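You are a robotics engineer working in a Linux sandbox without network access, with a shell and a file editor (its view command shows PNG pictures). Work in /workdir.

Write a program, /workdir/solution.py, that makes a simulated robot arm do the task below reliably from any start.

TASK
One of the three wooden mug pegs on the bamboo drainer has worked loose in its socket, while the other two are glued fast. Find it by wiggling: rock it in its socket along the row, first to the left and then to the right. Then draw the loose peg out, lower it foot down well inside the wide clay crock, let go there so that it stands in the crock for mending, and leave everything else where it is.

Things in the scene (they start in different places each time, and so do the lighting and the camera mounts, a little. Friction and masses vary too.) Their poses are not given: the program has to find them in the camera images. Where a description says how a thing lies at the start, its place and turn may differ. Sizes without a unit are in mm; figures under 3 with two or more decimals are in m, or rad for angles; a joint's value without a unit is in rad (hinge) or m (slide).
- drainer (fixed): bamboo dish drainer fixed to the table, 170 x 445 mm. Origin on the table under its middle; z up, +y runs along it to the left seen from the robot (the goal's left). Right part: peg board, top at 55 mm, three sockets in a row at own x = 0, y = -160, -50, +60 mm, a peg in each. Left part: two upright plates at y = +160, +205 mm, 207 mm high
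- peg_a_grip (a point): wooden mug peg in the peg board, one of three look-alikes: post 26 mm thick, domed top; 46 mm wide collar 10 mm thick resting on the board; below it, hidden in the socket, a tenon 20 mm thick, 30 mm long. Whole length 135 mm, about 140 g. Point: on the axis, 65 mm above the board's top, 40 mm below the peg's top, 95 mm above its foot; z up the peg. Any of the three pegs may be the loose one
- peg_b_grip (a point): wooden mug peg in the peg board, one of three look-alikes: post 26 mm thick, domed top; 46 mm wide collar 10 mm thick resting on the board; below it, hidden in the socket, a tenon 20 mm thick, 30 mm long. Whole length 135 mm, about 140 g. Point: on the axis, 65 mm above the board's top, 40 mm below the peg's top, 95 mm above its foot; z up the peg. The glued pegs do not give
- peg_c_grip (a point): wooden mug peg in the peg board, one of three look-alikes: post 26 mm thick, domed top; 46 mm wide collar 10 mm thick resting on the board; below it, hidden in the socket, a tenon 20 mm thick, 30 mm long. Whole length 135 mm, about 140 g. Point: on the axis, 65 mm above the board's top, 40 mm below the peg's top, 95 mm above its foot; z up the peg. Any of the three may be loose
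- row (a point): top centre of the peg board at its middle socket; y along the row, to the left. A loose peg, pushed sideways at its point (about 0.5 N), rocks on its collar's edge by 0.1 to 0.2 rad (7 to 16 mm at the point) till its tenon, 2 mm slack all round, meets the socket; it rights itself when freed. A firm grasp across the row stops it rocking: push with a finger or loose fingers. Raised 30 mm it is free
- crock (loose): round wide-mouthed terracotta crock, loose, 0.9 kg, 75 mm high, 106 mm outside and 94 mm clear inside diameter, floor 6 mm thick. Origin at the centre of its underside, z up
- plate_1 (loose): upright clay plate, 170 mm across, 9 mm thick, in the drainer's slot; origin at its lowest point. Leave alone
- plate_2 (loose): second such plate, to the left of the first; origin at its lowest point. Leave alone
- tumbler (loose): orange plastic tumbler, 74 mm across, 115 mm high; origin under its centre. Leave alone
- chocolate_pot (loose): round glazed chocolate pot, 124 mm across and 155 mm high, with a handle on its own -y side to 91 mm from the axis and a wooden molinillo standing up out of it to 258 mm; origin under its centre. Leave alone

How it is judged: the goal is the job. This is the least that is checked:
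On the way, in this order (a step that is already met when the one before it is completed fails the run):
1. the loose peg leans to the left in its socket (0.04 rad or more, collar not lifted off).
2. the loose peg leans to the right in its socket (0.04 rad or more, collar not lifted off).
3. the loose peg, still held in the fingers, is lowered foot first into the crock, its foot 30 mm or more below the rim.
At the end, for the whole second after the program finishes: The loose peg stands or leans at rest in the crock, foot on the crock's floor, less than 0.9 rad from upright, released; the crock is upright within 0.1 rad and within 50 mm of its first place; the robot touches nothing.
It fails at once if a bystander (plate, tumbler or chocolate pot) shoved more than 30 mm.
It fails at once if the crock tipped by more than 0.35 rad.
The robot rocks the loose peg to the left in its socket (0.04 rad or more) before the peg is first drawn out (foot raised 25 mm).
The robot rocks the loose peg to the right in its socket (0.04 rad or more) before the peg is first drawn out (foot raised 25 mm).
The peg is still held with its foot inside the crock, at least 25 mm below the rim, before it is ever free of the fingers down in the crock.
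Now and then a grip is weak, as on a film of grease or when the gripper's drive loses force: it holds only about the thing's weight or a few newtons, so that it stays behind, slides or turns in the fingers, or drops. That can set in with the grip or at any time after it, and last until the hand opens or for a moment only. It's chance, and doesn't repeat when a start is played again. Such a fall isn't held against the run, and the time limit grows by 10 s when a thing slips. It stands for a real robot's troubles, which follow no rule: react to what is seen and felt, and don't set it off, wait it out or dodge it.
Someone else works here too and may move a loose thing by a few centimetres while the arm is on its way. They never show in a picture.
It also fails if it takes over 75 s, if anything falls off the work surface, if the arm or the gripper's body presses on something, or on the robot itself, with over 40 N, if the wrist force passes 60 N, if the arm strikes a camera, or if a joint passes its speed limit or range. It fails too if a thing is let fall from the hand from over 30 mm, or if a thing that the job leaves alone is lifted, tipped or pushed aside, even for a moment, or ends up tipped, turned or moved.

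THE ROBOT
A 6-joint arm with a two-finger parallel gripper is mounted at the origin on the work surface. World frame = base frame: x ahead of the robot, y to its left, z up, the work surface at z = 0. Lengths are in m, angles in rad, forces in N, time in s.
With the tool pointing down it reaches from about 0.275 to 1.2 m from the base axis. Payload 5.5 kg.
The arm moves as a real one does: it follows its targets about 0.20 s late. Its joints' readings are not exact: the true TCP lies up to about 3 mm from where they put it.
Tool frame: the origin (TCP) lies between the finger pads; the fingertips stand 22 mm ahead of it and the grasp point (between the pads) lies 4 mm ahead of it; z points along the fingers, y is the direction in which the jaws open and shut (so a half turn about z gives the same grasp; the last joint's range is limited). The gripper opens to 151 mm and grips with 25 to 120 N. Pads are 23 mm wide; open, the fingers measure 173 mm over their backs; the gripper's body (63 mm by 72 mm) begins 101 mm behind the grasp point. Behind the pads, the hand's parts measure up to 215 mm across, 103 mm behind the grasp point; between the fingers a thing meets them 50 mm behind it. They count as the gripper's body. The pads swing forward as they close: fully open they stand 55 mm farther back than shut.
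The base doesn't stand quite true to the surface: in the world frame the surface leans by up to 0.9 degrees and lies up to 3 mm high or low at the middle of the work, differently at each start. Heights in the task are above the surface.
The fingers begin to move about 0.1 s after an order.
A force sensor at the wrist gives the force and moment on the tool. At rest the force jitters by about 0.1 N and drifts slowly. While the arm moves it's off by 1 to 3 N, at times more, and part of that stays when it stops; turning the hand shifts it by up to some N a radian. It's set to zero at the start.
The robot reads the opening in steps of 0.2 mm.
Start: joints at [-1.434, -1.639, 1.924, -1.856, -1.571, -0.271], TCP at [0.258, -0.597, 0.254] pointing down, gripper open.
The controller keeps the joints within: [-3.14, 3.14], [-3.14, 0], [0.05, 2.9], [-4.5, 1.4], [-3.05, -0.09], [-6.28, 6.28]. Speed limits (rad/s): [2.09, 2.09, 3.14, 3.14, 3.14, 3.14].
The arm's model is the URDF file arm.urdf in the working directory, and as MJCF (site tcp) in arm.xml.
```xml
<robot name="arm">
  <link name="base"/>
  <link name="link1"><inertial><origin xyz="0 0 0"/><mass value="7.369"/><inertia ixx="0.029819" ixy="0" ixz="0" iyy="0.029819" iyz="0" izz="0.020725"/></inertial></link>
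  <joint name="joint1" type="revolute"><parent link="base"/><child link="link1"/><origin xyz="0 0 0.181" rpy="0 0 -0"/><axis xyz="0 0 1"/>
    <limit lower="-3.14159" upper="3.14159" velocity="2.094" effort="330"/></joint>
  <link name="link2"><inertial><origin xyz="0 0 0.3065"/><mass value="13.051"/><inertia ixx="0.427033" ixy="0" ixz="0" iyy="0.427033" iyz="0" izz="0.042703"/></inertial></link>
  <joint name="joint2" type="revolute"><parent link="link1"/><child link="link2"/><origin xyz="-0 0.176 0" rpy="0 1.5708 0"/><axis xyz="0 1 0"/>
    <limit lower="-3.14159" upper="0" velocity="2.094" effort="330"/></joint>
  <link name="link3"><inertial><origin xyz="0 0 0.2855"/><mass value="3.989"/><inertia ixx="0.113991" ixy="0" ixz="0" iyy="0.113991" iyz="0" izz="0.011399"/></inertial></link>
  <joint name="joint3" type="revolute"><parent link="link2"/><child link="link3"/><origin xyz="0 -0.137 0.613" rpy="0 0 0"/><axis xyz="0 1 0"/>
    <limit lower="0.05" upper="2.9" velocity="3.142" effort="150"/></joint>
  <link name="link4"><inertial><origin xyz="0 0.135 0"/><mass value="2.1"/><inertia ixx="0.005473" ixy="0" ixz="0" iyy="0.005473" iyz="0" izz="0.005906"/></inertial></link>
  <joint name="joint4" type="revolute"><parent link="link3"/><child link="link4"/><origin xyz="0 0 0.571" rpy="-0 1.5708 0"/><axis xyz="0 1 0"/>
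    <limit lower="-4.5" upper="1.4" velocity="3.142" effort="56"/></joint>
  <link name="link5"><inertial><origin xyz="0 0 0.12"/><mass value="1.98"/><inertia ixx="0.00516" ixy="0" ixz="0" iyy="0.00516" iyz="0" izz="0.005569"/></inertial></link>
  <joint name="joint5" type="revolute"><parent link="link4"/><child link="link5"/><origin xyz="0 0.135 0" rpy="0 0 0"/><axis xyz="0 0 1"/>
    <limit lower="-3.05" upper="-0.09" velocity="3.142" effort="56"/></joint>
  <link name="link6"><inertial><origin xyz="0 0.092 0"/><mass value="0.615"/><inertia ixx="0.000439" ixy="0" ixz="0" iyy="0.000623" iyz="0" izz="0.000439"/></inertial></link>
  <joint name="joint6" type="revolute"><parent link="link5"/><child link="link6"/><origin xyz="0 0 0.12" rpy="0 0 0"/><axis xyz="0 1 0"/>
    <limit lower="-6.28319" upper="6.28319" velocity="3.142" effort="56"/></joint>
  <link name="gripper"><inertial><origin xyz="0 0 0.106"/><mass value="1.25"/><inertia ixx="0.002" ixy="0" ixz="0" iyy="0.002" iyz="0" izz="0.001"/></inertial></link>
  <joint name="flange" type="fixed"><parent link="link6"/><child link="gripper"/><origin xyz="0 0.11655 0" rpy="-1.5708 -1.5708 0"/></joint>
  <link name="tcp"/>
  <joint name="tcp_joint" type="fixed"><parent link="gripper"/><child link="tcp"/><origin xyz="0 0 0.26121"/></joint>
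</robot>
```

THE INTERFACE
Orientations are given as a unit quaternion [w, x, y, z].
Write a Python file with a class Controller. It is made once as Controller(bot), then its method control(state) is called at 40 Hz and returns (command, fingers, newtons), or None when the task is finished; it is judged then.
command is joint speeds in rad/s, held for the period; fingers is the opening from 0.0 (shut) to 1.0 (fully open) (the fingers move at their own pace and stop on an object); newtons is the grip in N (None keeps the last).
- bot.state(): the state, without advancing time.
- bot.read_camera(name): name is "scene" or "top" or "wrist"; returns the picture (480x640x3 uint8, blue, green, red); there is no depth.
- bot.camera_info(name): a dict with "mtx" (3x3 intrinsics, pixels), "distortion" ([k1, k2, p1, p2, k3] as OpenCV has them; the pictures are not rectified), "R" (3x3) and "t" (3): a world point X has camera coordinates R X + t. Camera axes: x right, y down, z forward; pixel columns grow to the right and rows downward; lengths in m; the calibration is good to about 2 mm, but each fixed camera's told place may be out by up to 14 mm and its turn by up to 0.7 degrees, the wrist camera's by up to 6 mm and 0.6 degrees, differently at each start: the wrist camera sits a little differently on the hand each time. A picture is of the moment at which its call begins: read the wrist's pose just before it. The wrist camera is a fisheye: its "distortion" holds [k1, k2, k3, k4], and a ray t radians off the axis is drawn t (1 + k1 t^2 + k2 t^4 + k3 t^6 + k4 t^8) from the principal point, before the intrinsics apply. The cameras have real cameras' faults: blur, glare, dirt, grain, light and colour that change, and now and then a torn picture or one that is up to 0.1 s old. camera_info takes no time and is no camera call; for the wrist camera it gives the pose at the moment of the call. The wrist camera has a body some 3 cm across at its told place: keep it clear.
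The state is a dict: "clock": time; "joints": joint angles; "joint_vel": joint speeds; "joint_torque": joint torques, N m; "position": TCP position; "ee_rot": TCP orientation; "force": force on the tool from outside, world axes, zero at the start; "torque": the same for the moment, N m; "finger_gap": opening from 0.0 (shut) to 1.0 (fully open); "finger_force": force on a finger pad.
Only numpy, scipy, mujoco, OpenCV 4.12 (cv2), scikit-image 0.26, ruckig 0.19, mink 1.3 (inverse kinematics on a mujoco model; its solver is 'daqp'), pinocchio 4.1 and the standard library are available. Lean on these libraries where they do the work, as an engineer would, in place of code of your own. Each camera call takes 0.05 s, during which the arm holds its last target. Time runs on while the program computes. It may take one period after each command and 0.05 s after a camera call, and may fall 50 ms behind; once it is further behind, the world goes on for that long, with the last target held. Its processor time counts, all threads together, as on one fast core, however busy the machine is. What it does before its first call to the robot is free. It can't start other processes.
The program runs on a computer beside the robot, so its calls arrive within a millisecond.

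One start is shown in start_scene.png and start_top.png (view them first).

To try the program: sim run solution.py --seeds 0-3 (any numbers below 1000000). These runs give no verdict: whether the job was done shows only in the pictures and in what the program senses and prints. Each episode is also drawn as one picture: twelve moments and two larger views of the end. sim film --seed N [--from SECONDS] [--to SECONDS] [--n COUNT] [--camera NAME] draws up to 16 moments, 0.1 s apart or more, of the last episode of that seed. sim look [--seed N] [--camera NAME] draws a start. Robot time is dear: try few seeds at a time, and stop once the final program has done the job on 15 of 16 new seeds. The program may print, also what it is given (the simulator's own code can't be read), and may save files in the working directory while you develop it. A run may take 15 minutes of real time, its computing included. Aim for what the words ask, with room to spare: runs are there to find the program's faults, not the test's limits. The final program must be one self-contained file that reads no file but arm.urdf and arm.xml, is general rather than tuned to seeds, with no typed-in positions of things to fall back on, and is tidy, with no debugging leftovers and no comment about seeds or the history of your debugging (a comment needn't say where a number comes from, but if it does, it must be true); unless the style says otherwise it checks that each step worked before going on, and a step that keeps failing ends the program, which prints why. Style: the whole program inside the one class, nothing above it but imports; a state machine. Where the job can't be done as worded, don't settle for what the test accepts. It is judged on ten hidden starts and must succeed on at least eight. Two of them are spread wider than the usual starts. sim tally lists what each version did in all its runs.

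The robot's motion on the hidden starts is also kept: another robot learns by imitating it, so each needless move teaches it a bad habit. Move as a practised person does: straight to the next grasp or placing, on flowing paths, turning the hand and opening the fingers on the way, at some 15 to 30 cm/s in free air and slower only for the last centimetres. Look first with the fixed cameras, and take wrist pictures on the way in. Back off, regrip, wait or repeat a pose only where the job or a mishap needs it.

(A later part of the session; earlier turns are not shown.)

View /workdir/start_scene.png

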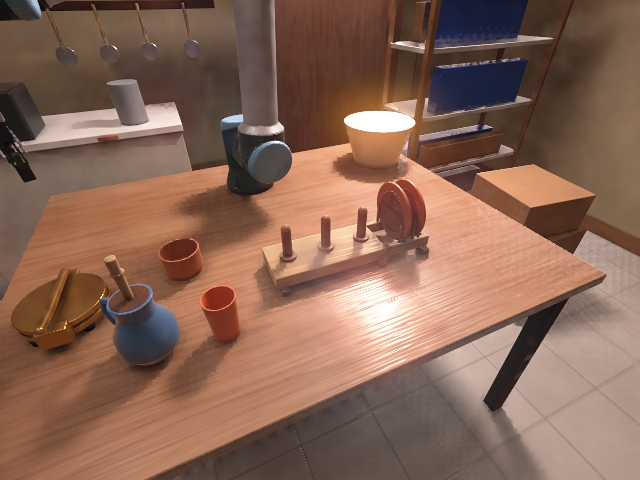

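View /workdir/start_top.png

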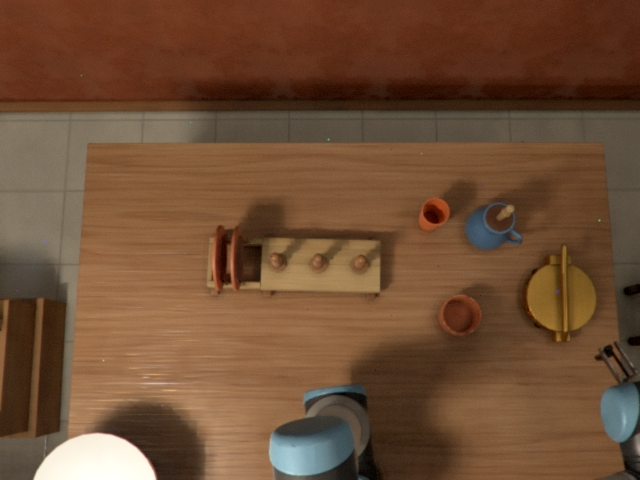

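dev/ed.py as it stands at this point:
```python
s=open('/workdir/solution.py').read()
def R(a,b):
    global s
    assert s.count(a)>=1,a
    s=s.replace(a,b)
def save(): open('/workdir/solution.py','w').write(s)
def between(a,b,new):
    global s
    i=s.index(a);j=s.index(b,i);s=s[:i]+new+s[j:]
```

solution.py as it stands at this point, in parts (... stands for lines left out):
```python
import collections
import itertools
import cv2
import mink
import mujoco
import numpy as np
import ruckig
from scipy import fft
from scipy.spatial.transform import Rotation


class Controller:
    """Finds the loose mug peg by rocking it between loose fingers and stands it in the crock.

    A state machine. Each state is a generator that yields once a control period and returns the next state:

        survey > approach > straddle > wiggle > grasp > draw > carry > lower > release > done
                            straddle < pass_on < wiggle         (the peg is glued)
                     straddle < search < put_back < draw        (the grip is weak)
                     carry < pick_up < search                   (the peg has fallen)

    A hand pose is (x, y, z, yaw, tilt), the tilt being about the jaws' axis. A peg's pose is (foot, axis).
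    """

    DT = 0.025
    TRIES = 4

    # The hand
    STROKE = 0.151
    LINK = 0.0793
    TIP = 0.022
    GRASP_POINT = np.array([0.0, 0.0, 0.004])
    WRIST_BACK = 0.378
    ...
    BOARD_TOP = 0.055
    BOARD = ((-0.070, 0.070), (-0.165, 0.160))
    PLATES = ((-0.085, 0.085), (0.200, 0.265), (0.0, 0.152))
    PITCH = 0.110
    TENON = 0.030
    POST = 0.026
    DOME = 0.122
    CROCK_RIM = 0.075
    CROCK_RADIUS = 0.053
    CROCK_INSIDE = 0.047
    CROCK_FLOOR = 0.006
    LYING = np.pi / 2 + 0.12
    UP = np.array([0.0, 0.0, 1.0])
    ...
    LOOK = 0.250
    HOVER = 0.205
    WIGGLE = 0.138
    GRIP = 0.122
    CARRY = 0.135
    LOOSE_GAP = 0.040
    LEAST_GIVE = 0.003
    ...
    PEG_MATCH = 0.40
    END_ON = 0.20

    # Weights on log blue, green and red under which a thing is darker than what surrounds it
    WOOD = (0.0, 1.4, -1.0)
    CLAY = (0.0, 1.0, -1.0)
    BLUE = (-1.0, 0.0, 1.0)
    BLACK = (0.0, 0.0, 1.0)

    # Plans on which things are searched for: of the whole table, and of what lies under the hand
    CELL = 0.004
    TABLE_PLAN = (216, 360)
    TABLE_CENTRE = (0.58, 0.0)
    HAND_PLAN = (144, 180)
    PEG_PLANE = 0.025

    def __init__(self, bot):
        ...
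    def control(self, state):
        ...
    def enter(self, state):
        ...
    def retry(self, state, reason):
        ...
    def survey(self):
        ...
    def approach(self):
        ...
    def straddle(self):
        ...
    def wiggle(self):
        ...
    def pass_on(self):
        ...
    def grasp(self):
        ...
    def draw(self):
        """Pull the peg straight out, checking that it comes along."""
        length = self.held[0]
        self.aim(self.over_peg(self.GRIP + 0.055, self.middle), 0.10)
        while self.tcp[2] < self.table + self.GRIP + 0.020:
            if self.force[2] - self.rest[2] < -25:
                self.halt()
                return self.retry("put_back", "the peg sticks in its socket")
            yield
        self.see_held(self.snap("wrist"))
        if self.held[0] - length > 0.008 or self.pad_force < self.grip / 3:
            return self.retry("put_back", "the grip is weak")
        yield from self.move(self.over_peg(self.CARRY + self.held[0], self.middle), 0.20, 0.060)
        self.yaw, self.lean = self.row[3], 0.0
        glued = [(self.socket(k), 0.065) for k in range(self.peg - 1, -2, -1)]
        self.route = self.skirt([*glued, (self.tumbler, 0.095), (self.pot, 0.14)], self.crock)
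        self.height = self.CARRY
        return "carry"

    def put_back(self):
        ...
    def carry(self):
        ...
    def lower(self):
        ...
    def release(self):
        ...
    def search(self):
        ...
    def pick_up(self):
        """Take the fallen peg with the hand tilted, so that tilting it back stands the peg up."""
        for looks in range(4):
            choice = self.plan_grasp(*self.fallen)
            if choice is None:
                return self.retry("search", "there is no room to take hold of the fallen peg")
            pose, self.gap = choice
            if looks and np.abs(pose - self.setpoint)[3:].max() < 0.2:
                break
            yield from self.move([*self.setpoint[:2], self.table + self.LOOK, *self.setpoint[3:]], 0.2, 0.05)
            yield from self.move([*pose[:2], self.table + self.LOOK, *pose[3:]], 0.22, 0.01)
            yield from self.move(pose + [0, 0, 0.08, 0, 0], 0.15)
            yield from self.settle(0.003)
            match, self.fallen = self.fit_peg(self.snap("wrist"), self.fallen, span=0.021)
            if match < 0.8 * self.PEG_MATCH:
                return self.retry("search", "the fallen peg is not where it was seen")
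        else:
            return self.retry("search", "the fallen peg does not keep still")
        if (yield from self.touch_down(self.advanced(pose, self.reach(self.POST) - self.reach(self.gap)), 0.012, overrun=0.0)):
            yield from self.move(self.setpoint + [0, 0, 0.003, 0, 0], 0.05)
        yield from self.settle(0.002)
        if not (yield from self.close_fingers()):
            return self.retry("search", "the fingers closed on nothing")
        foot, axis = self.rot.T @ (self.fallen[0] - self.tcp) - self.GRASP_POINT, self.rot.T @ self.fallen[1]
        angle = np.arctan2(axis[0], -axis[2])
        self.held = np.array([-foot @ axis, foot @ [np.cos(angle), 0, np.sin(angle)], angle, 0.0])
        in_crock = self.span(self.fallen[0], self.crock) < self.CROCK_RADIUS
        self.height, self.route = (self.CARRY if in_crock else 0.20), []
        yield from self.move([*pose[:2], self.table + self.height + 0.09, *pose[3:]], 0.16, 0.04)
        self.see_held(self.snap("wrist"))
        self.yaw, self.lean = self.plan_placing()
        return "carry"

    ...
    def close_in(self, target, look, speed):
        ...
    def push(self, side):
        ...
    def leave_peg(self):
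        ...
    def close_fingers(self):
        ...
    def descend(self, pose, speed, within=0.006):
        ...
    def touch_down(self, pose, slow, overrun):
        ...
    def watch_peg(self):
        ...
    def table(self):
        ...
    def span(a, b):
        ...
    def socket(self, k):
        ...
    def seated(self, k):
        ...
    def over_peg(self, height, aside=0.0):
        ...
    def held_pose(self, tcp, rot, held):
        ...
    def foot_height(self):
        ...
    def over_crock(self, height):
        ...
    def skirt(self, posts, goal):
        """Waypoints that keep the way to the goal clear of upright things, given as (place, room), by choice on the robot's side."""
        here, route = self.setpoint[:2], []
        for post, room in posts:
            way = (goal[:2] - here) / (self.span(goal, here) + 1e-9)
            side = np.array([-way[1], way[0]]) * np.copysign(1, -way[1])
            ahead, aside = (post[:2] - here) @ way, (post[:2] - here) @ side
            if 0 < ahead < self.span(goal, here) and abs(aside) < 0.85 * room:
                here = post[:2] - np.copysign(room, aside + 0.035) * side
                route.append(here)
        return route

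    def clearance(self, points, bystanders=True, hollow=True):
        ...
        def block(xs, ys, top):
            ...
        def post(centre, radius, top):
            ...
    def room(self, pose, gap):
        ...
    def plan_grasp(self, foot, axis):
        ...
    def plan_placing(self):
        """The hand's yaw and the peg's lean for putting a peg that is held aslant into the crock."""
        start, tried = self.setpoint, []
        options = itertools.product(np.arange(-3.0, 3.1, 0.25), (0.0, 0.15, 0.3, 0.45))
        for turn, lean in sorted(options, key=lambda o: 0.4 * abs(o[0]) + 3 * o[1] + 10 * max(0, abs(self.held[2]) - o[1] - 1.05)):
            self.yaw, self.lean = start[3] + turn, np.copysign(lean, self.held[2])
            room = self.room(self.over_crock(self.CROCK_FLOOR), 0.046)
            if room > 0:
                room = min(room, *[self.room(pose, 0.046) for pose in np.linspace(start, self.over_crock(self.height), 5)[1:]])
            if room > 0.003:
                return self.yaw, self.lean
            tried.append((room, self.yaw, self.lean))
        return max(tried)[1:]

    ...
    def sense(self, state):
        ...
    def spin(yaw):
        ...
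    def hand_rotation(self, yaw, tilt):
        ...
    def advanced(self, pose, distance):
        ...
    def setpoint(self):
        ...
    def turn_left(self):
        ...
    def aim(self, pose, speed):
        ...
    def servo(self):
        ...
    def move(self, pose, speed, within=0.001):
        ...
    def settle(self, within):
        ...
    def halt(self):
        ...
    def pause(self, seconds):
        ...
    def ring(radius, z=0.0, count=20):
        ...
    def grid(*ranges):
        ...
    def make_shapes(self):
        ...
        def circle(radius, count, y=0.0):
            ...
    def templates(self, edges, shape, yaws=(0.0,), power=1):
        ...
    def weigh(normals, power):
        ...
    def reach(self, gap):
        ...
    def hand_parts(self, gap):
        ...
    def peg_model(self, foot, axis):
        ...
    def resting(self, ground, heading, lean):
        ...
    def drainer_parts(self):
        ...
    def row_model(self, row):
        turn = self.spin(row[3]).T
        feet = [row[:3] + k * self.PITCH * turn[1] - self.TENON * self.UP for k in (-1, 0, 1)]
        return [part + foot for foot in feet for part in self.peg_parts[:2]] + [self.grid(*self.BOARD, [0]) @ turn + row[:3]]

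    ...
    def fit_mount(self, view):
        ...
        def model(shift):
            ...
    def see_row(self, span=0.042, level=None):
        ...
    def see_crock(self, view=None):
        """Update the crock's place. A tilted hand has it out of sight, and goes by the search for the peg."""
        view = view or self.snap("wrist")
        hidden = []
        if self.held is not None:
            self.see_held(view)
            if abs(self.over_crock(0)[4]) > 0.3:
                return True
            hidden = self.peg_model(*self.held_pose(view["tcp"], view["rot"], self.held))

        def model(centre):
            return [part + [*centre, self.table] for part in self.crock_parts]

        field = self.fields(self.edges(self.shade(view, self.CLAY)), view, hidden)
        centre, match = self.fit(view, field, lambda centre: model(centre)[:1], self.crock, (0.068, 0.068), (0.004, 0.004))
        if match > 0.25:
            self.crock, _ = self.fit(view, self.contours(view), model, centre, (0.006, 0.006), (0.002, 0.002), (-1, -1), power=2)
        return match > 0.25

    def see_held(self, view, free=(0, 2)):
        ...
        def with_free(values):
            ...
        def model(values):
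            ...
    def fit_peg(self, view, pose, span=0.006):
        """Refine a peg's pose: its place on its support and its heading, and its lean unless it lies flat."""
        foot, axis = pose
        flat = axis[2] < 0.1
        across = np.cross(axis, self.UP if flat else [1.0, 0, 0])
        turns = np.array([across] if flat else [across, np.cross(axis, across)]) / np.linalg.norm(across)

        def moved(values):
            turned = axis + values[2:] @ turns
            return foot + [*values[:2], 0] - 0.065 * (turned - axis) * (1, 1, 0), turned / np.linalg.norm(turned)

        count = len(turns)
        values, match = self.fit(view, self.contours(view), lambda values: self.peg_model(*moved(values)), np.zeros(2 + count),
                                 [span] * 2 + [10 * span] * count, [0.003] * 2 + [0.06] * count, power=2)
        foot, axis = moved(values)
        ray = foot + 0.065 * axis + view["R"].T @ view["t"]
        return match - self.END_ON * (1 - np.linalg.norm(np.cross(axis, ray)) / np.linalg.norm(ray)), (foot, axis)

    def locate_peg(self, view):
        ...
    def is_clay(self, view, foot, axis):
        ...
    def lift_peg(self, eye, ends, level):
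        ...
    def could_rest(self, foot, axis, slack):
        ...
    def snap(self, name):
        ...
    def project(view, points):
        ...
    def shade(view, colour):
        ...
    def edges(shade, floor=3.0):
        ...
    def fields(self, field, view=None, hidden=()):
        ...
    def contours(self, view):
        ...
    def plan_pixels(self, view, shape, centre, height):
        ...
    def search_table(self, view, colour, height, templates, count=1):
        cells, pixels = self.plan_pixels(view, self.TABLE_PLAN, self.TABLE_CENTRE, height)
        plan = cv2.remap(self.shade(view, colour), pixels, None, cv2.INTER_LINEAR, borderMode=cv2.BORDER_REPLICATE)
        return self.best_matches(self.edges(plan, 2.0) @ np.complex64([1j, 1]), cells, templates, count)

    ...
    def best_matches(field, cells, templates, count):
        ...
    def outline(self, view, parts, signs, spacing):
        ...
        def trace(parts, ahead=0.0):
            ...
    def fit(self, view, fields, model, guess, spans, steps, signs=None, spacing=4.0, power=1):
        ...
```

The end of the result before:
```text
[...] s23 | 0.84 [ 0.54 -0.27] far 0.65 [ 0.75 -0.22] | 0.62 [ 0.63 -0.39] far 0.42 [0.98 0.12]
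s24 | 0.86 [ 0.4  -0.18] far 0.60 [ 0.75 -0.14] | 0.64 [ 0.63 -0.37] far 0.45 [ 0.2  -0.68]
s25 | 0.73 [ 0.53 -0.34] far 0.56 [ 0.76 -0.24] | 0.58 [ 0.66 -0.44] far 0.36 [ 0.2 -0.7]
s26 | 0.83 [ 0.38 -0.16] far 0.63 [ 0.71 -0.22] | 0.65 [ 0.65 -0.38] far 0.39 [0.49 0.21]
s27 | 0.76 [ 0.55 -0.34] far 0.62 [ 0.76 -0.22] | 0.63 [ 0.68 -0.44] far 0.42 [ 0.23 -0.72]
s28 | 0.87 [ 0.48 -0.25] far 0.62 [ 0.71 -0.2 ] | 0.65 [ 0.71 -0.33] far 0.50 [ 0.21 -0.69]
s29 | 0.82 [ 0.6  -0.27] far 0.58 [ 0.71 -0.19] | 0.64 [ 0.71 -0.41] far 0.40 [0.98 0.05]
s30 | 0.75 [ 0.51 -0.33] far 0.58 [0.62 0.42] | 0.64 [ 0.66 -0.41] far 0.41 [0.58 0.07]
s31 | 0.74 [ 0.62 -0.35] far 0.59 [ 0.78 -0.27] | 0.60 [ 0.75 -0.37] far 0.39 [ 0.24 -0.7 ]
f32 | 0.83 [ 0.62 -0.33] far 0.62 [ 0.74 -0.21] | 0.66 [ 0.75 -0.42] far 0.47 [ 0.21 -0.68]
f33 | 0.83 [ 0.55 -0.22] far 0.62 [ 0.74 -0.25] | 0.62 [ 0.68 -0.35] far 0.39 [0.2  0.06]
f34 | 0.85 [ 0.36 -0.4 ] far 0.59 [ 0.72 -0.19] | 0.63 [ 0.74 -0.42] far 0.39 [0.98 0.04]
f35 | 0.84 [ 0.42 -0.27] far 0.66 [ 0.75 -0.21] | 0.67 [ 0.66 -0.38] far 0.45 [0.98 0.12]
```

```bash
cd /workdir/dev; python - <<'E'
from ed import R,save,between
R('''        glued = [(self.socket(k), 0.065) for k in range(self.peg - 1, -2, -1)]
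        self.route = self.skirt([*glued, (self.tumbler, 0.095), (self.pot, 0.14)], self.crock)
        self.height = self.CARRY
''','''        glued = [(self.socket(k), 0.065) for k in (-1, 0, 1) if k != self.peg]
        plates = self.socket(np.mean(self.PLATES[1]) / self.PITCH)
        self.route = self.skirt([*glued, (plates, 0.15), (self.tumbler, 0.095), (self.pot, 0.14)], self.crock)
''')
R("        self.yaw, self.lean = self.row[3], 0.0\n","        self.yaw, self.lean, self.height = self.row[3], 0.0, self.CARRY\n")
R('''        """Waypoints that keep the way to the goal clear of upright things, given as (place, room), by choice on the robot's side."""''',
'''        """Waypoints round upright things, given as (place, room), by choice on the robot's side."""''')
R("        for post, room in posts:","        for post, room in sorted(posts, key=lambda post: self.span(post[0], self.setpoint)):")
R('''        options = itertools.product(np.arange(-3.0, 3.1, 0.25), (0.0, 0.15, 0.3, 0.45))
        for turn, lean in sorted(options, key=lambda o: 0.4 * abs(o[0]) + 3 * o[1] + 10 * max(0, abs(self.held[2]) - o[1] - 1.05)):
''','''        options = [(0.4 * abs(turn) + 3 * lean + 10 * max(0, abs(self.held[2]) - lean - 1.05), turn, lean)
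                   for turn in np.arange(-3.0, 3.1, 0.25) for lean in (0.0, 0.15, 0.3, 0.45)]
        for _, turn, lean in sorted(options):
''')
R('''                room = min(room, *[self.room(pose, 0.046) for pose in np.linspace(start, self.over_crock(self.height), 5)[1:]])
''','''                way = np.linspace(start, self.over_crock(self.height), 5)[1:]
                room = min(room, *[self.room(pose, 0.046) for pose in way])
''')
R('''        if (yield from self.touch_down(self.advanced(pose, self.reach(self.POST) - self.reach(self.gap)), 0.012, overrun=0.0)):
''','''        with_open_fingers = self.advanced(pose, self.reach(self.POST) - self.reach(self.gap))
        if (yield from self.touch_down(with_open_fingers, 0.012, overrun=0.0)):
''')
R('''            self.crock, _ = self.fit(view, self.contours(view), model, centre, (0.006, 0.006), (0.002, 0.002), (-1, -1), power=2)
''','''            self.crock, _ = self.fit(view, self.contours(view), model, centre, [0.006] * 2, [0.002] * 2, (-1, -1), power=2)
''')
R('''        values, match = self.fit(view, self.contours(view), lambda values: self.peg_model(*moved(values)), np.zeros(2 + count),
                                 [span] * 2 + [10 * span] * count, [0.003] * 2 + [0.06] * count, power=2)
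''','''        spans, steps = [span] * 2 + [10 * span] * count, [0.003] * 2 + [0.06] * count
        values, match = self.fit(view, self.contours(view), lambda values: self.peg_model(*moved(values)),
                                 np.zeros(2 + count), spans, steps, power=2)
''')
R('''        survey > approach > straddle > wiggle > grasp > draw > carry > lower > release > done
                            straddle < pass_on < wiggle         (the peg is glued)
                     straddle < search < put_back < draw        (the grip is weak)
                     carry < pick_up < search                   (the peg has fallen)
''','''        survey > approach > straddle > wiggle > grasp > draw > carry > lower > release > done

        the peg is glued:       wiggle > pass_on > straddle
        the grip is weak:       draw > put_back > grasp
        the peg has fallen:     search > pick_up > carry
''')
save()
E
cd /workdir; awk 'length>124{print FNR": "length}' solution.py; python -m pyflakes solution.py 2>&1 | head; sed -n 135,300p solution.py
```

```text
740: 125
925: 125
    def retry(self, state, reason):
        self.failures[reason] += 1
        if self.failures[reason] >= self.TRIES:
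            print(f"Giving up after {self.TRIES} tries: {reason}.")
            return "done"
        print(f"{self.clock:.1f} s: {reason}.")
        return state

    # ------------------------------------------------------------------ states

    def survey(self):
        """Find the things from above, and the wrist camera's true place from where it sees the fingers."""
        yield
        top = self.snap("top")
        board = self.search_table(top, self.WOOD, self.BOARD_TOP, self.board_templates)[0]
        crock = self.search_table(top, self.CLAY, self.CROCK_RIM, self.crock_templates)[0]
        pot = self.search_table(top, self.BLUE, 0.06, self.pot_templates)[0]
        rims = self.search_table(top, self.CLAY, 0.11, self.tumbler_templates, count=6)
        shift, fingers = self.fit_mount(self.snap("wrist"))
        if min(board[0], crock[0], fingers) < 0.35:
            return self.retry("survey", "the drainer, the crock or the fingers cannot be made out")
        self.mount += shift
        self.row = np.array([*board[1], self.BOARD_TOP, board[2]])
        self.crock, self.pot = crock[1], pot[1]
        self.tumbler = next((place for _, place, _ in rims if self.span(place, self.crock) > 0.07
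                             and self.span(place, self.pot) > 0.08), rims[0][1])
        return "approach"

    def approach(self):
        """Go to the first peg, correcting the row's place from the wrist on the way in."""
        self.gap = self.LOOSE_GAP
        told = self.row[:2].copy()
        for via in self.skirt([(self.pot, 0.15)], self.over_peg(0)):
            yield from self.move([*via, self.LOOK, self.row[3], 0], 0.29, 0.08)
        if not (yield from self.close_in(lambda: self.over_peg(self.HOVER), self.see_row, 0.29)):
            return self.retry("approach", "the wrist camera cannot make out the pegs")
        error = self.row[:2] - told
        self.crock, self.pot, self.tumbler = self.crock + error, self.pot + error, self.tumbler + error
        return "straddle"

    def straddle(self):
        """Come down with a finger either side of the peg, the jaws along the row."""
        height = self.GRIP if self.rocked else self.WIGGLE
        yield from self.move(self.over_peg(self.HOVER), 0.25, 0.010)
        self.aim(self.over_peg(height), 0.14)
        while self.tcp[2] > self.table + self.HOVER - 0.015:
            yield
        self.see_row(span=0.006, level=self.row[2])
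        if not (yield from self.descend(self.over_peg(height), 0.14)):
            yield from self.move(self.over_peg(self.HOVER), 0.15)
            return self.retry("approach", "a finger struck the peg")
        self.middle = 0.0
        return "grasp" if self.rocked else "wiggle"

    def wiggle(self):
        """Push the peg to the left and, if it gives, to the right, measuring how far it gives."""
        touch, left = yield from self.push(1)
        if touch is not None and left - touch < self.LEAST_GIVE:
            return "pass_on"
        if touch is not None:
            yield from self.move(self.over_peg(self.WIGGLE, touch - 0.012), 0.04, 0.002)
            touch, right = yield from self.push(-1)
            if touch is not None and touch - right > self.LEAST_GIVE:
                self.rocked, self.middle, self.last_place = True, (left + right) / 2, self.tcp[:2]
                return "grasp"
        yield from self.leave_peg()
        return self.retry("approach", "the peg was not felt to rock both ways")

    def pass_on(self):
        """Hop from a glued peg to the next."""
        yield from self.leave_peg()
        if self.peg == 1:
            self.peg = -1
            return self.retry("approach", "none of the pegs gave")
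        self.peg += 1
        return "straddle"

    def grasp(self):
        """Let the peg right itself and take hold of it."""
        yield from self.move(self.over_peg(self.setpoint[2] - self.table, self.middle), 0.05, 0.008)
        yield from self.move(self.over_peg(self.GRIP, self.middle), 0.06)
        yield from self.settle(0.004)
        if not (yield from self.close_fingers()):
            return self.retry("search", "the fingers closed on nothing")
        self.held = np.array([self.tcp[2] - self.GRASP_POINT[2] - self.row[2] + self.TENON, 0.0, 0.0, 0.0])
        self.see_held(self.snap("wrist"), free=[1])
        return "draw"

    def draw(self):
        """Pull the peg straight out, checking that it comes along."""
        length = self.held[0]
        self.aim(self.over_peg(self.GRIP + 0.055, self.middle), 0.10)
        while self.tcp[2] < self.table + self.GRIP + 0.020:
            if self.force[2] - self.rest[2] < -25:
                self.halt()
                return self.retry("put_back", "the peg sticks in its socket")
            yield
        self.see_held(self.snap("wrist"))
        if self.held[0] - length > 0.008 or self.pad_force < self.grip / 3:
            return self.retry("put_back", "the grip is weak")
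        yield from self.move(self.over_peg(self.CARRY + self.held[0], self.middle), 0.20, 0.060)
        self.yaw, self.lean, self.height = self.row[3], 0.0, self.CARRY
        glued = [(self.socket(k), 0.065) for k in (-1, 0, 1) if k != self.peg]
        plates = self.socket(np.mean(self.PLATES[1]) / self.PITCH)
        self.route = self.skirt([*glued, (plates, 0.15), (self.tumbler, 0.095), (self.pot, 0.14)], self.crock)
        return "carry"

    def put_back(self):
        """Seat the peg again and let go, for a fresh grip."""
        self.held = None
        yield from self.touch_down(self.over_peg(self.GRIP, self.middle), 0.020, overrun=0.002)
        self.gap = self.LOOSE_GAP
        yield from self.pause(0.4)
        if self.fit_peg(self.snap("wrist"), self.seated(self.peg))[0] > self.PEG_MATCH:
            return "grasp"
        return "search"

    def carry(self):
        """Take the peg round the glued ones to the crock, which is looked at again on the way in."""
        for via in self.route:
            yield from self.move([*via, *self.over_crock(self.height)[2:]], 0.26, 0.035)
        self.route = []
        if not (yield from self.close_in(lambda: self.over_crock(self.height), self.see_crock, 0.26)):
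            return self.retry("carry", "the wrist camera cannot make out the crock")
        return "lower"

    def lower(self):
        """Lower the peg foot first until it is felt to stand on the crock's floor."""
        self.aim(self.over_crock(self.CROCK_FLOOR + 0.011), 0.14)
        while self.foot_height() > self.CROCK_RIM + 0.045:
            yield
        expected = self.crock
        self.see_crock()
        if self.span(self.crock, expected) > 0.012:
            return self.retry("carry", "the crock has moved")
        if (yield from self.descend(self.over_crock(self.CROCK_FLOOR + 0.011), 0.14, within=0.045)):
            self.see_held(self.snap("wrist"))
            if (yield from self.touch_down(self.over_crock(self.CROCK_FLOOR), 0.011, overrun=0.06)) and self.lowered:
                return "release"
        self.lowered = False
        yield from self.move(self.over_crock(self.height), 0.12)
        return self.retry("carry", "the peg was not felt to reach the crock's floor")

    def release(self):
        """Let go, rise clear and check that the peg is in the crock."""
        expected = None if self.held is None else self.held_pose(self.tcp, self.rot, self.held)
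        self.held, self.gap = None, 0.046
        yield from self.pause(0.3)
        yield from self.move([*self.setpoint[:2], self.table + self.HOVER, *self.setpoint[3:]], 0.16)
        yield from self.settle(0.008)
        if expected is not None:
            expected[0][2] = self.table + self.CROCK_FLOOR
            match, (_, axis) = self.fit_peg(self.snap("wrist"), expected)
            if match > self.PEG_MATCH and axis[2] > np.cos(0.12):
                print(f"Done: the {('right', 'middle', 'left')[self.peg + 1]} peg was loose and stands in the crock.")
                return "done"
        return "search"

    def search(self):
        """Find a peg that is out of the fingers, once it has come to rest."""
        self.gap = self.LOOSE_GAP
        if self.span(self.tcp, self.socket(self.peg)) < 0.02:
            yield from self.move(self.over_peg(self.HOVER), 0.15)
            yield from self.pause(0.4)
            if self.fit_peg(self.snap("wrist"), self.seated(self.peg))[0] > self.PEG_MATCH:
                return "straddle"
```

```bash
cd /workdir/dev; python - <<'E'
from ed import R,save,between
R('''                self.halt()
                return self.retry("put_back", "the peg sticks in its socket")''','''                return self.retry("put_back", "the peg sticks in its socket")''')
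R('''        self.held = None
        yield from self.touch_down(self.over_peg(self.GRIP, self.middle), 0.020, overrun=0.002)''','''        self.held = None
        self.halt()
        yield from self.touch_down(self.over_peg(self.GRIP, self.middle), 0.030, overrun=0.002)''')
R('''        return [part + foot for foot in feet for part in self.peg_parts[:2]] + [self.grid(*self.BOARD, [0]) @ turn + row[:3]]
''','''        board = self.grid(*self.BOARD, [0]) @ turn + row[:3]
        return [part + foot for foot in feet for part in self.peg_parts[:2]] + [board]
''')
R('''        plan = cv2.remap(self.shade(view, colour), pixels''','''        plan = cv2.remap(self.shade(view, colour), pixels''')
save()
E
cd /workdir; awk 'length>122{print FNR": "$0}' solution.py; sed -n '/def touch_down/,/return False/p' solution.py
```

```text
777:         centre, match = self.fit(view, field, lambda centre: model(centre)[:1], self.crock, (0.068, 0.068), (0.004, 0.004))
779:             self.crock, _ = self.fit(view, self.contours(view), model, centre, [0.006] * 2, [0.002] * 2, (-1, -1), power=2)
926:             light, hue = (self.edges(self.shade(view, colour)).view(np.complex64) for colour in ((0.2, 0.5, 0.3), self.CLAY))
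    def touch_down(self, pose, slow, overrun):
        """Move down to about a pose, the last part slowly, and stop at a contact. True if there was one."""
        forces = collections.deque([self.force[2]] * 8, maxlen=8)
        self.aim(pose + [0, 0, slow, 0, 0], 0.14)
        while self.tcp[2] > pose[2] - overrun + 0.001:
            if self.setpoint[2] < pose[2] + slow + 0.002:
                self.aim(pose - [0, 0, overrun, 0, 0], 0.018)
            if self.held is not None and self.pad_force > 0.05 and self.foot_height() < self.CROCK_RIM - 0.040:
                self.lowered = True
            creeping = self.tcp[2] < pose[2] + slow + 0.003
            if self.force[2] - np.mean(list(forces)[:5]) > (2.5 if creeping else 8.0):
                self.halt()
                return True
            forces.append(self.force[2])
            yield
        return False
```

```bash
cd /workdir/dev; python - <<'E'
from ed import R,save,between
R('''        self.halt()
        yield from self.touch_down(self.over_peg(''','''        self.halt()
        yield from self.pause(0.3)
        yield from self.touch_down(self.over_peg(''')
R('''        centre, match = self.fit(view, field, lambda centre: model(centre)[:1], self.crock, (0.068, 0.068), (0.004, 0.004))
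        if match > 0.25:
            self.crock, _ = self.fit(view, self.contours(view), model, centre, [0.006] * 2, [0.002] * 2, (-1, -1), power=2)
''','''        centre, match = self.fit(view, field, lambda centre: model(centre)[:1], self.crock, [0.068] * 2, [0.004] * 2)
        if match > 0.25:
            self.crock, _ = self.fit(view, self.contours(view), model, centre, [0.006] * 2, [0.002] * 2,
                                     signs=(-1, -1), power=2)
''')
R('''            light, hue = (self.edges(self.shade(view, colour)).view(np.complex64) for colour in ((0.2, 0.5, 0.3), self.CLAY))''',
'''            light, hue = (self.edges(self.shade(view, colour)).view(np.complex64) for colour in (self.GREY, self.CLAY))''')
R('''    BLACK = (0.0, 0.0, 1.0)
''','''    BLACK = (0.0, 0.0, 1.0)
    GREY = (0.2, 0.5, 0.3)
''')
save()
E
cd /workdir; sim run solution.py --seeds 100-105
```

```text
seed 100: ran (21.62 s, 0.17 s of it while the program computed)
  peaks (forces smoothed over 0.04 s; joint_speed as a share of its limit): {'wrist_N': 19.57, 'joint_speed': 0.34}
  printed:
    Done: the left peg was loose and stands in the crock.
seed 101: ran (17.77 s, 0.15 s of it while the program computed)
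  peaks (forces smoothed over 0.04 s; joint_speed as a share of its limit): {'wrist_N': 19.05, 'joint_speed': 0.26}
  printed:
    Done: the middle peg was loose and stands in the crock.
seed 102: ran (19.43 s, 0.16 s of it while the program computed)
  peaks (forces smoothed over 0.04 s; joint_speed as a share of its limit): {'wrist_N': 21.46, 'joint_speed': 0.3}
  printed:
    Done: the middle peg was loose and stands in the crock.
seed 103: ran (20.23 s, 0.16 s of it while the program computed)
  peaks (forces smoothed over 0.04 s; joint_speed as a share of its limit): {'wrist_N': 24.96, 'joint_speed': 0.3}
  printed:
    Done: the middle peg was loose and stands in the crock.
seed 104: ran (21.3 s)
  peaks (forces smoothed over 0.04 s; joint_speed as a share of its limit): {'wrist_N': 21.05, 'joint_speed': 0.32}
  printed:
    11.4 s: the grip is weak.
    Done: the middle peg was loose and stands in the crock.
seed 105: ran (15.07 s)
  peaks (forces smoothed over 0.04 s; joint_speed as a share of its limit): {'wrist_N': 22.95, 'joint_speed': 0.27}
  printed:
    Done: the right peg was loose and stands in the crock.
seed 100 drawn, picture: /workdir/pics/film_83_100.png
seed 101 drawn, picture: /workdir/pics/film_83_101.png
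seed 102 drawn, picture: /workdir/pics/film_83_102.png
seed 103 drawn, picture: /workdir/pics/film_83_103.png
seed 104 drawn, picture: /workdir/pics/film_83_104.png
seed 105 drawn, picture: /workdir/pics/film_83_105.png
6 run
```

View /workdir/pics/film_83_104.png

View /workdir/pics/film_83_102.png

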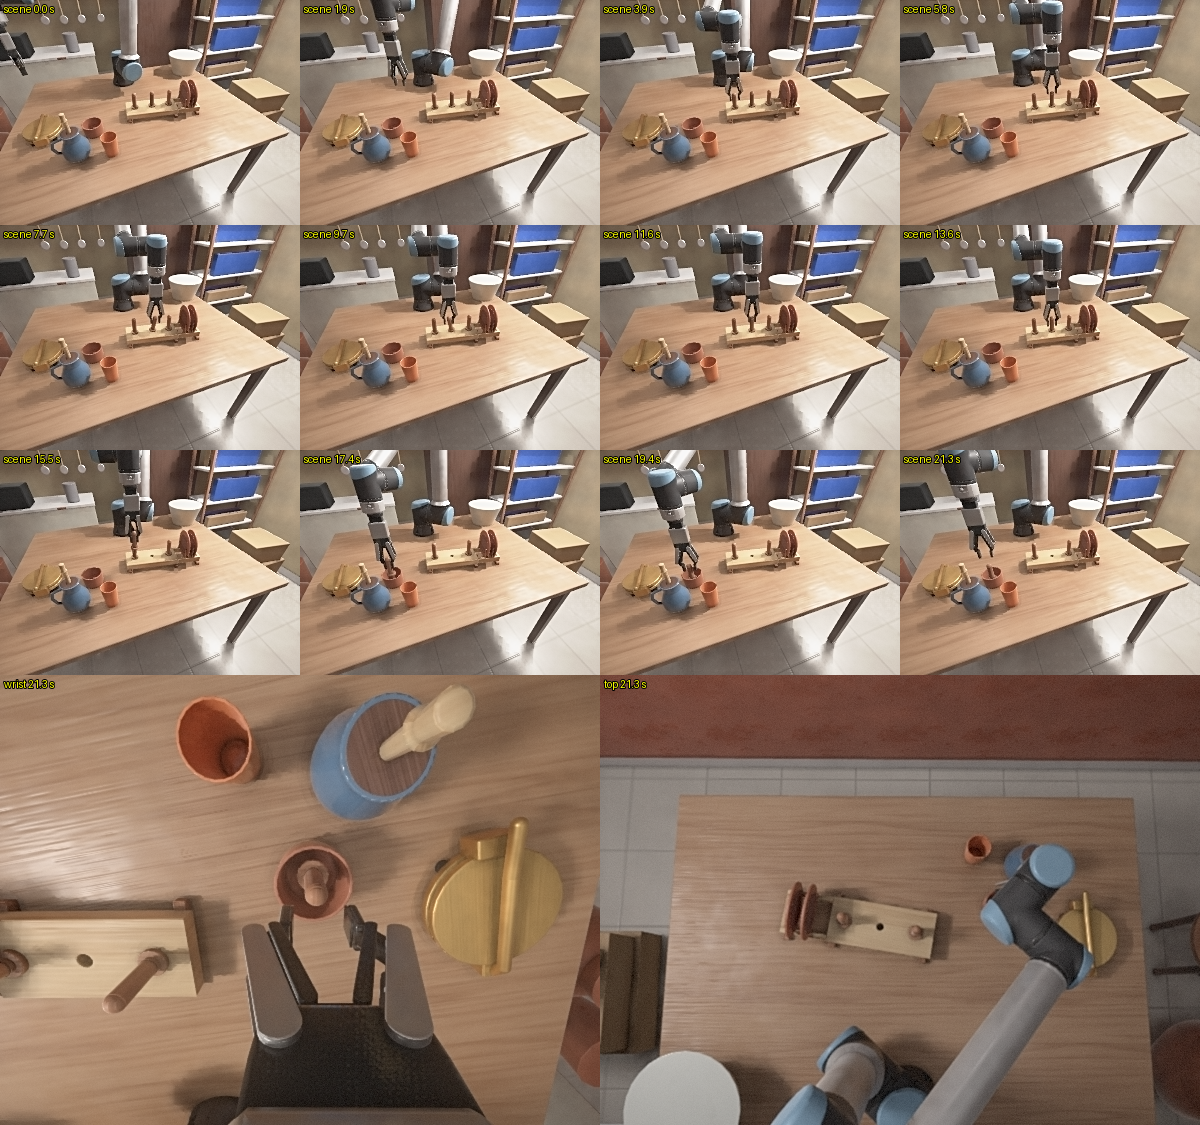

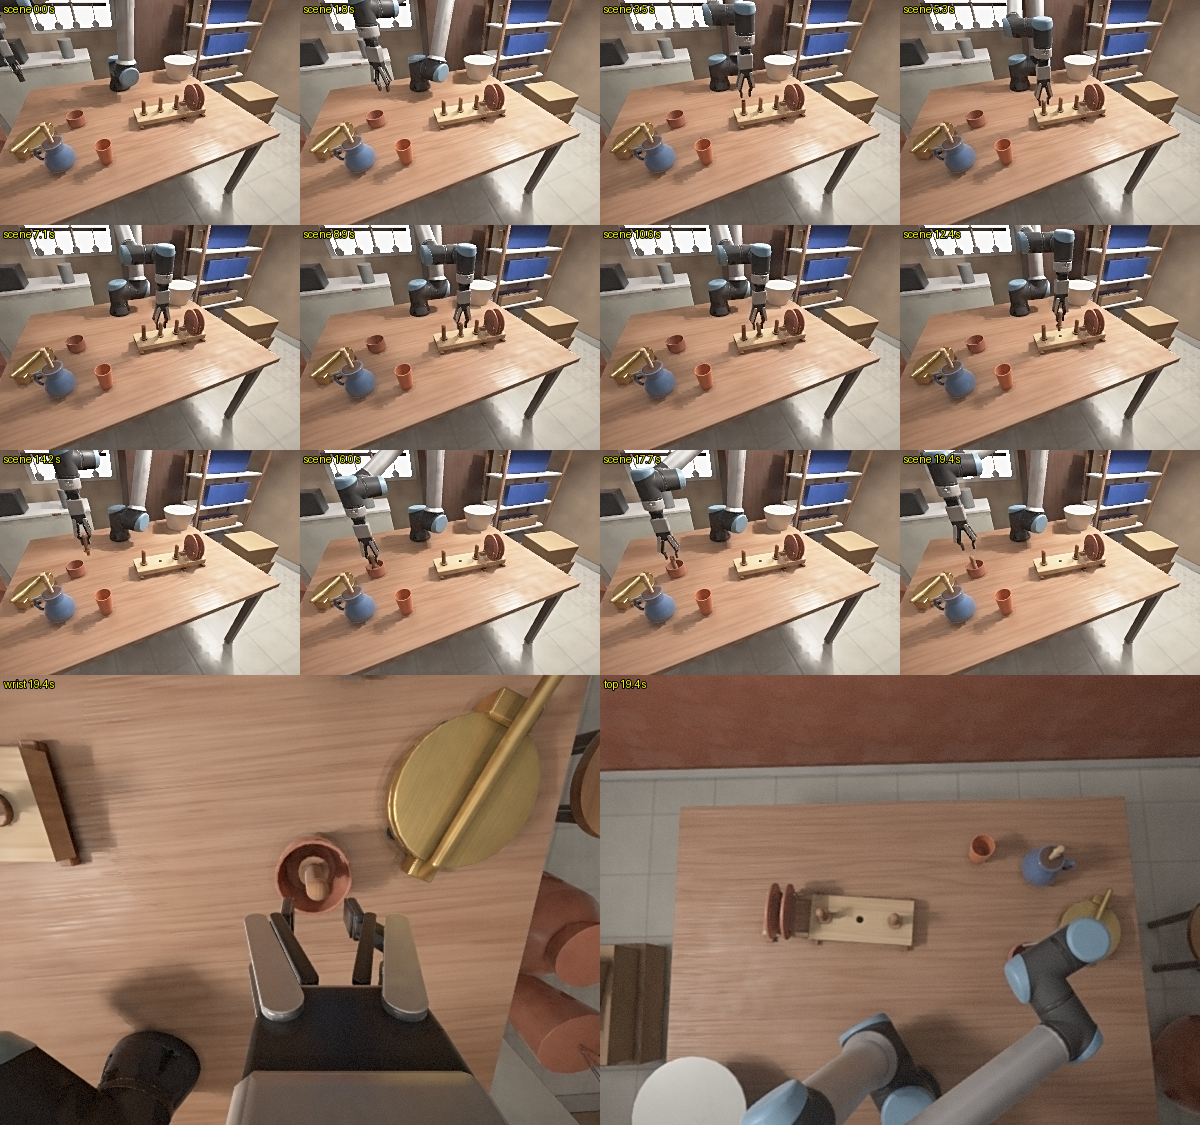

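```bash
cd /workdir; sim film --seed 104 --from 6.6 --to 14.4 --n 16 --camera wrist; sim run solution.py --seeds 106-115
```

```text
picture: /workdir/pics/part_2_104.png
seed 106: ran (19.65 s, 0.55 s of it while the program computed)
  peaks (forces smoothed over 0.04 s; joint_speed as a share of its limit): {'wrist_N': 17.58, 'joint_speed': 0.26}
  printed:
    Done: the middle peg was loose and stands in the crock.
seed 107: ran (19.95 s)
  peaks (forces smoothed over 0.04 s; joint_speed as a share of its limit): {'wrist_N': 18.62, 'joint_speed': 0.25}
  printed:
    Done: the left peg was loose and stands in the crock.
seed 108: ran (18.7 s, 0.25 s of it while the program computed)
  peaks (forces smoothed over 0.04 s; joint_speed as a share of its limit): {'wrist_N': 23.83, 'joint_speed': 0.32}
  printed:
    Done: the middle peg was loose and stands in the crock.
seed 109: ran (17.95 s, 0.33 s of it while the program computed)
  peaks (forces smoothed over 0.04 s; joint_speed as a share of its limit): {'wrist_N': 23.28, 'joint_speed': 0.26}
  printed:
    Done: the middle peg was loose and stands in the crock.
seed 110: ran (22.32 s)
  peaks (forces smoothed over 0.04 s; joint_speed as a share of its limit): {'wrist_N': 20.55, 'joint_speed': 0.28}
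  printed:
    Done: the left peg was loose and stands in the crock.
seed 111: ran (21.1 s)
  peaks (forces smoothed over 0.04 s; joint_speed as a share of its limit): {'wrist_N': 21.5, 'joint_speed': 0.28}
  printed:
    Done: the left peg was loose and stands in the crock.
seed 112: ran (17.7 s, 0.15 s of it while the program computed)
  peaks (forces smoothed over 0.04 s; joint_speed as a share of its limit): {'wrist_N': 18.75, 'joint_speed': 0.28}
  printed:
    Done: the middle peg was loose and stands in the crock.
seed 113: ran (18.07 s, 0.15 s of it while the program computed)
  peaks (forces smoothed over 0.04 s; joint_speed as a share of its limit): {'wrist_N': 19.12, 'joint_speed': 0.32}
  printed:
    Done: the middle peg was loose and stands in the crock.
seed 114: ran (20.12 s)
  peaks (forces smoothed over 0.04 s; joint_speed as a share of its limit): {'wrist_N': 21.39, 'joint_speed': 0.28}
  printed:
    Done: the left peg was loose and stands in the crock.
seed 115: ran (21.21 s, 0.11 s of it while the program computed)
  peaks (forces smoothed over 0.04 s; joint_speed as a share of its limit): {'wrist_N': 23.01, 'joint_speed': 0.27}
  printed:
    Done: the left peg was loose and stands in the crock.
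seed 106 drawn, picture: /workdir/pics/film_93_106.png
seed 107 drawn, picture: /workdir/pics/film_93_107.png
seed 108 drawn, picture: /workdir/pics/film_93_108.png
seed 109 drawn, picture: /workdir/pics/film_93_109.png
seed 110 drawn, picture: /workdir/pics/film_93_110.png
seed 111 drawn, picture: /workdir/pics/film_93_111.png
seed 112 drawn, picture: /workdir/pics/film_93_112.png
seed 113 drawn, picture: /workdir/pics/film_93_113.png
seed 114 drawn, picture: /workdir/pics/film_93_114.png
seed 115 drawn, picture: /workdir/pics/film_93_115.png
10 run
```

View /workdir/pics/part_2_104.png

```bash
cd /workdir; python - <<'E'
import cv2,glob,numpy as np
L=[]
for s in range(100,116):
    im=cv2.imread(glob.glob(f'pics/film_*_{s}.png')[0])[675:,:600][40:330,60:560];im=cv2.resize(im,(450,261));cv2.putText(im,str(s),(5,250),0,.7,(255,255,255),2);L.append(im)
cv2.imwrite('dev/m.png',np.vstack([np.hstack(L[i:i+4]) for i in range(0,16,4)]))
E
sim tally | tail -8
```

View /workdir/dev/m.png

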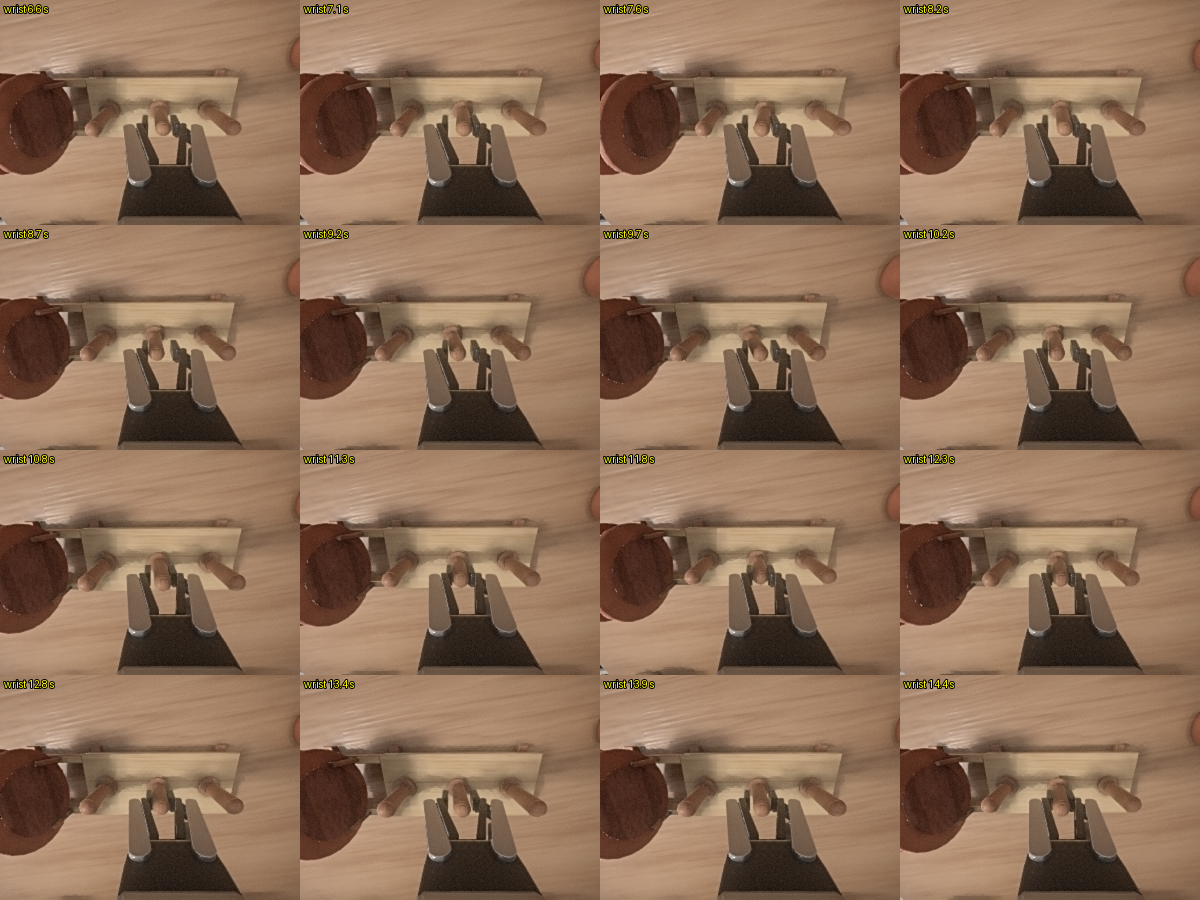

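```text
version 2, dev/grab.py: 30 runs, on seeds 2-31; peak wrist force 0 N, highest fall 0 mm, largest shift of a thing to be left alone 0 mm
version 3, dev/ex1.py: 4 runs, on seeds 0-3; peak wrist force 2 N, highest fall 0 mm, largest shift of a thing to be left alone 0 mm
version 4, dev/wrap.py: 3 runs, on seeds 0-2; peak wrist force 14 N, highest fall 0 mm, largest shift of a thing to be left alone 0 mm
version 5, dev/drop0.py: 8 runs, on seeds 3-10; peak wrist force 17 N, highest fall 105 mm, largest shift of a thing to be left alone 1 mm
version 6, dev/wrap.py: 6 runs, on seeds 11-14,21,24; peak wrist force 22 N, highest fall 2 mm, largest shift of a thing to be left alone 0 mm
version 7, dev/drop.py: 20 runs, on seeds 15-22,25-27,32-35; peak wrist force 56 N, highest fall 106 mm, largest shift of a thing to be left alone 1 mm
version 8, dev/slip.py: 4 runs, on seeds 23-24; peak wrist force 62 N, highest fall 13 mm, largest shift of a thing to be left alone 1 mm
version 9, solution.py as it stands: 16 runs, on seeds 100-115; peak wrist force 25 N, highest fall 0 mm, largest shift of a thing to be left alone 0 mm
```

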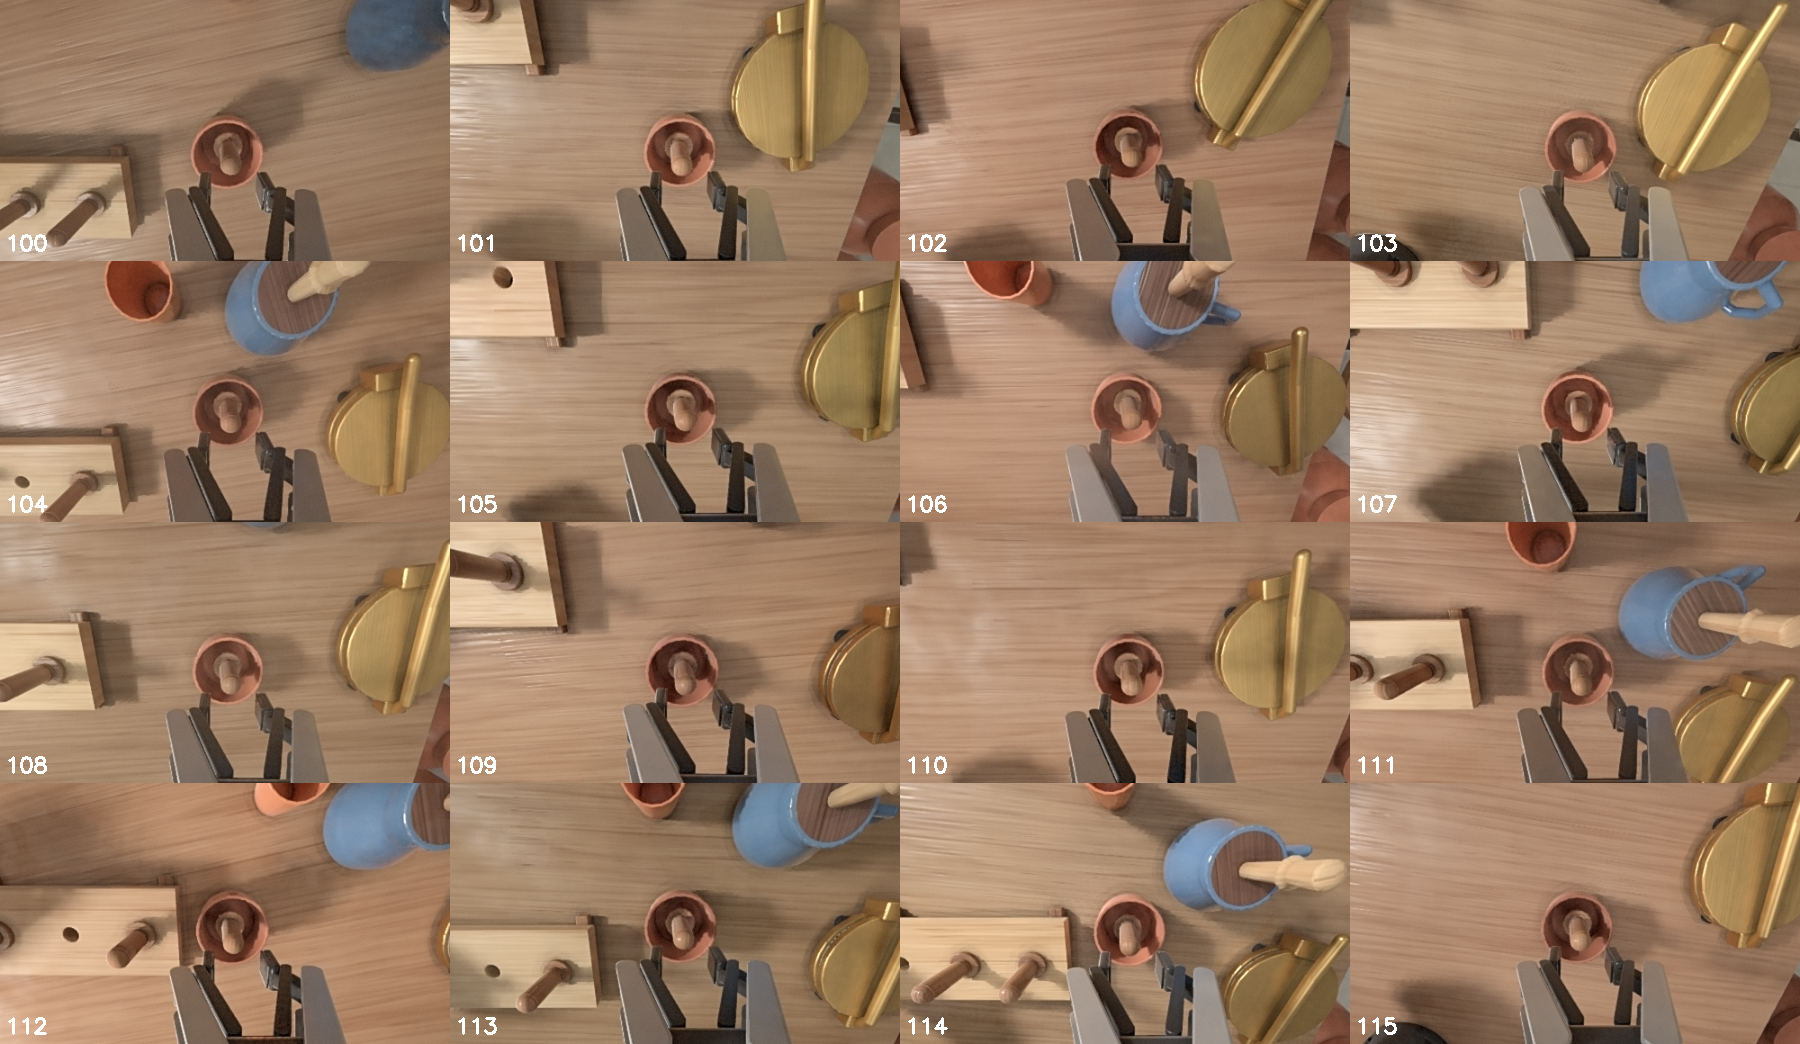

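```bash
cd /workdir; python - <<'E'
import ast,re
s=open('solution.py').read();t=ast.parse(s)
print([type(n).__name__ for n in t.body]);c=t.body[-1]
names=[n.name for n in c.body if isinstance(n,ast.FunctionDef)]+[x.id for n in c.body if isinstance(n,ast.Assign) for x in n.targets]
print('used once:',[n for n in names if len(re.findall(r'\b'+n+r'\b',s))<2])
print(len(s.splitlines()),'lines');print(re.findall(r'.*(?:seed|debug|open\(|from_xml|print\().*',s))
E
```

```text
['Import', 'Import', 'Import', 'Import', 'Import', 'Import', 'Import', 'ImportFrom', 'ImportFrom', 'ClassDef']
used once: ['__init__']
1006 lines
['        self.arm = mink.Configuration(mujoco.MjModel.from_xml_path("arm.xml"))', '            print(f"Giving up: the step \'{self.state}\' does not come to an end.")', '            print(f"Giving up after {self.TRIES} tries: {reason}.")', '        print(f"{self.clock:.1f} s: {reason}.")', '                print(f"Done: the {(\'right\', \'middle\', \'left\')[self.peg + 1]} peg was loose and stands in the crock.")', '                print("Done: the loose peg is at rest in the crock.")']
```

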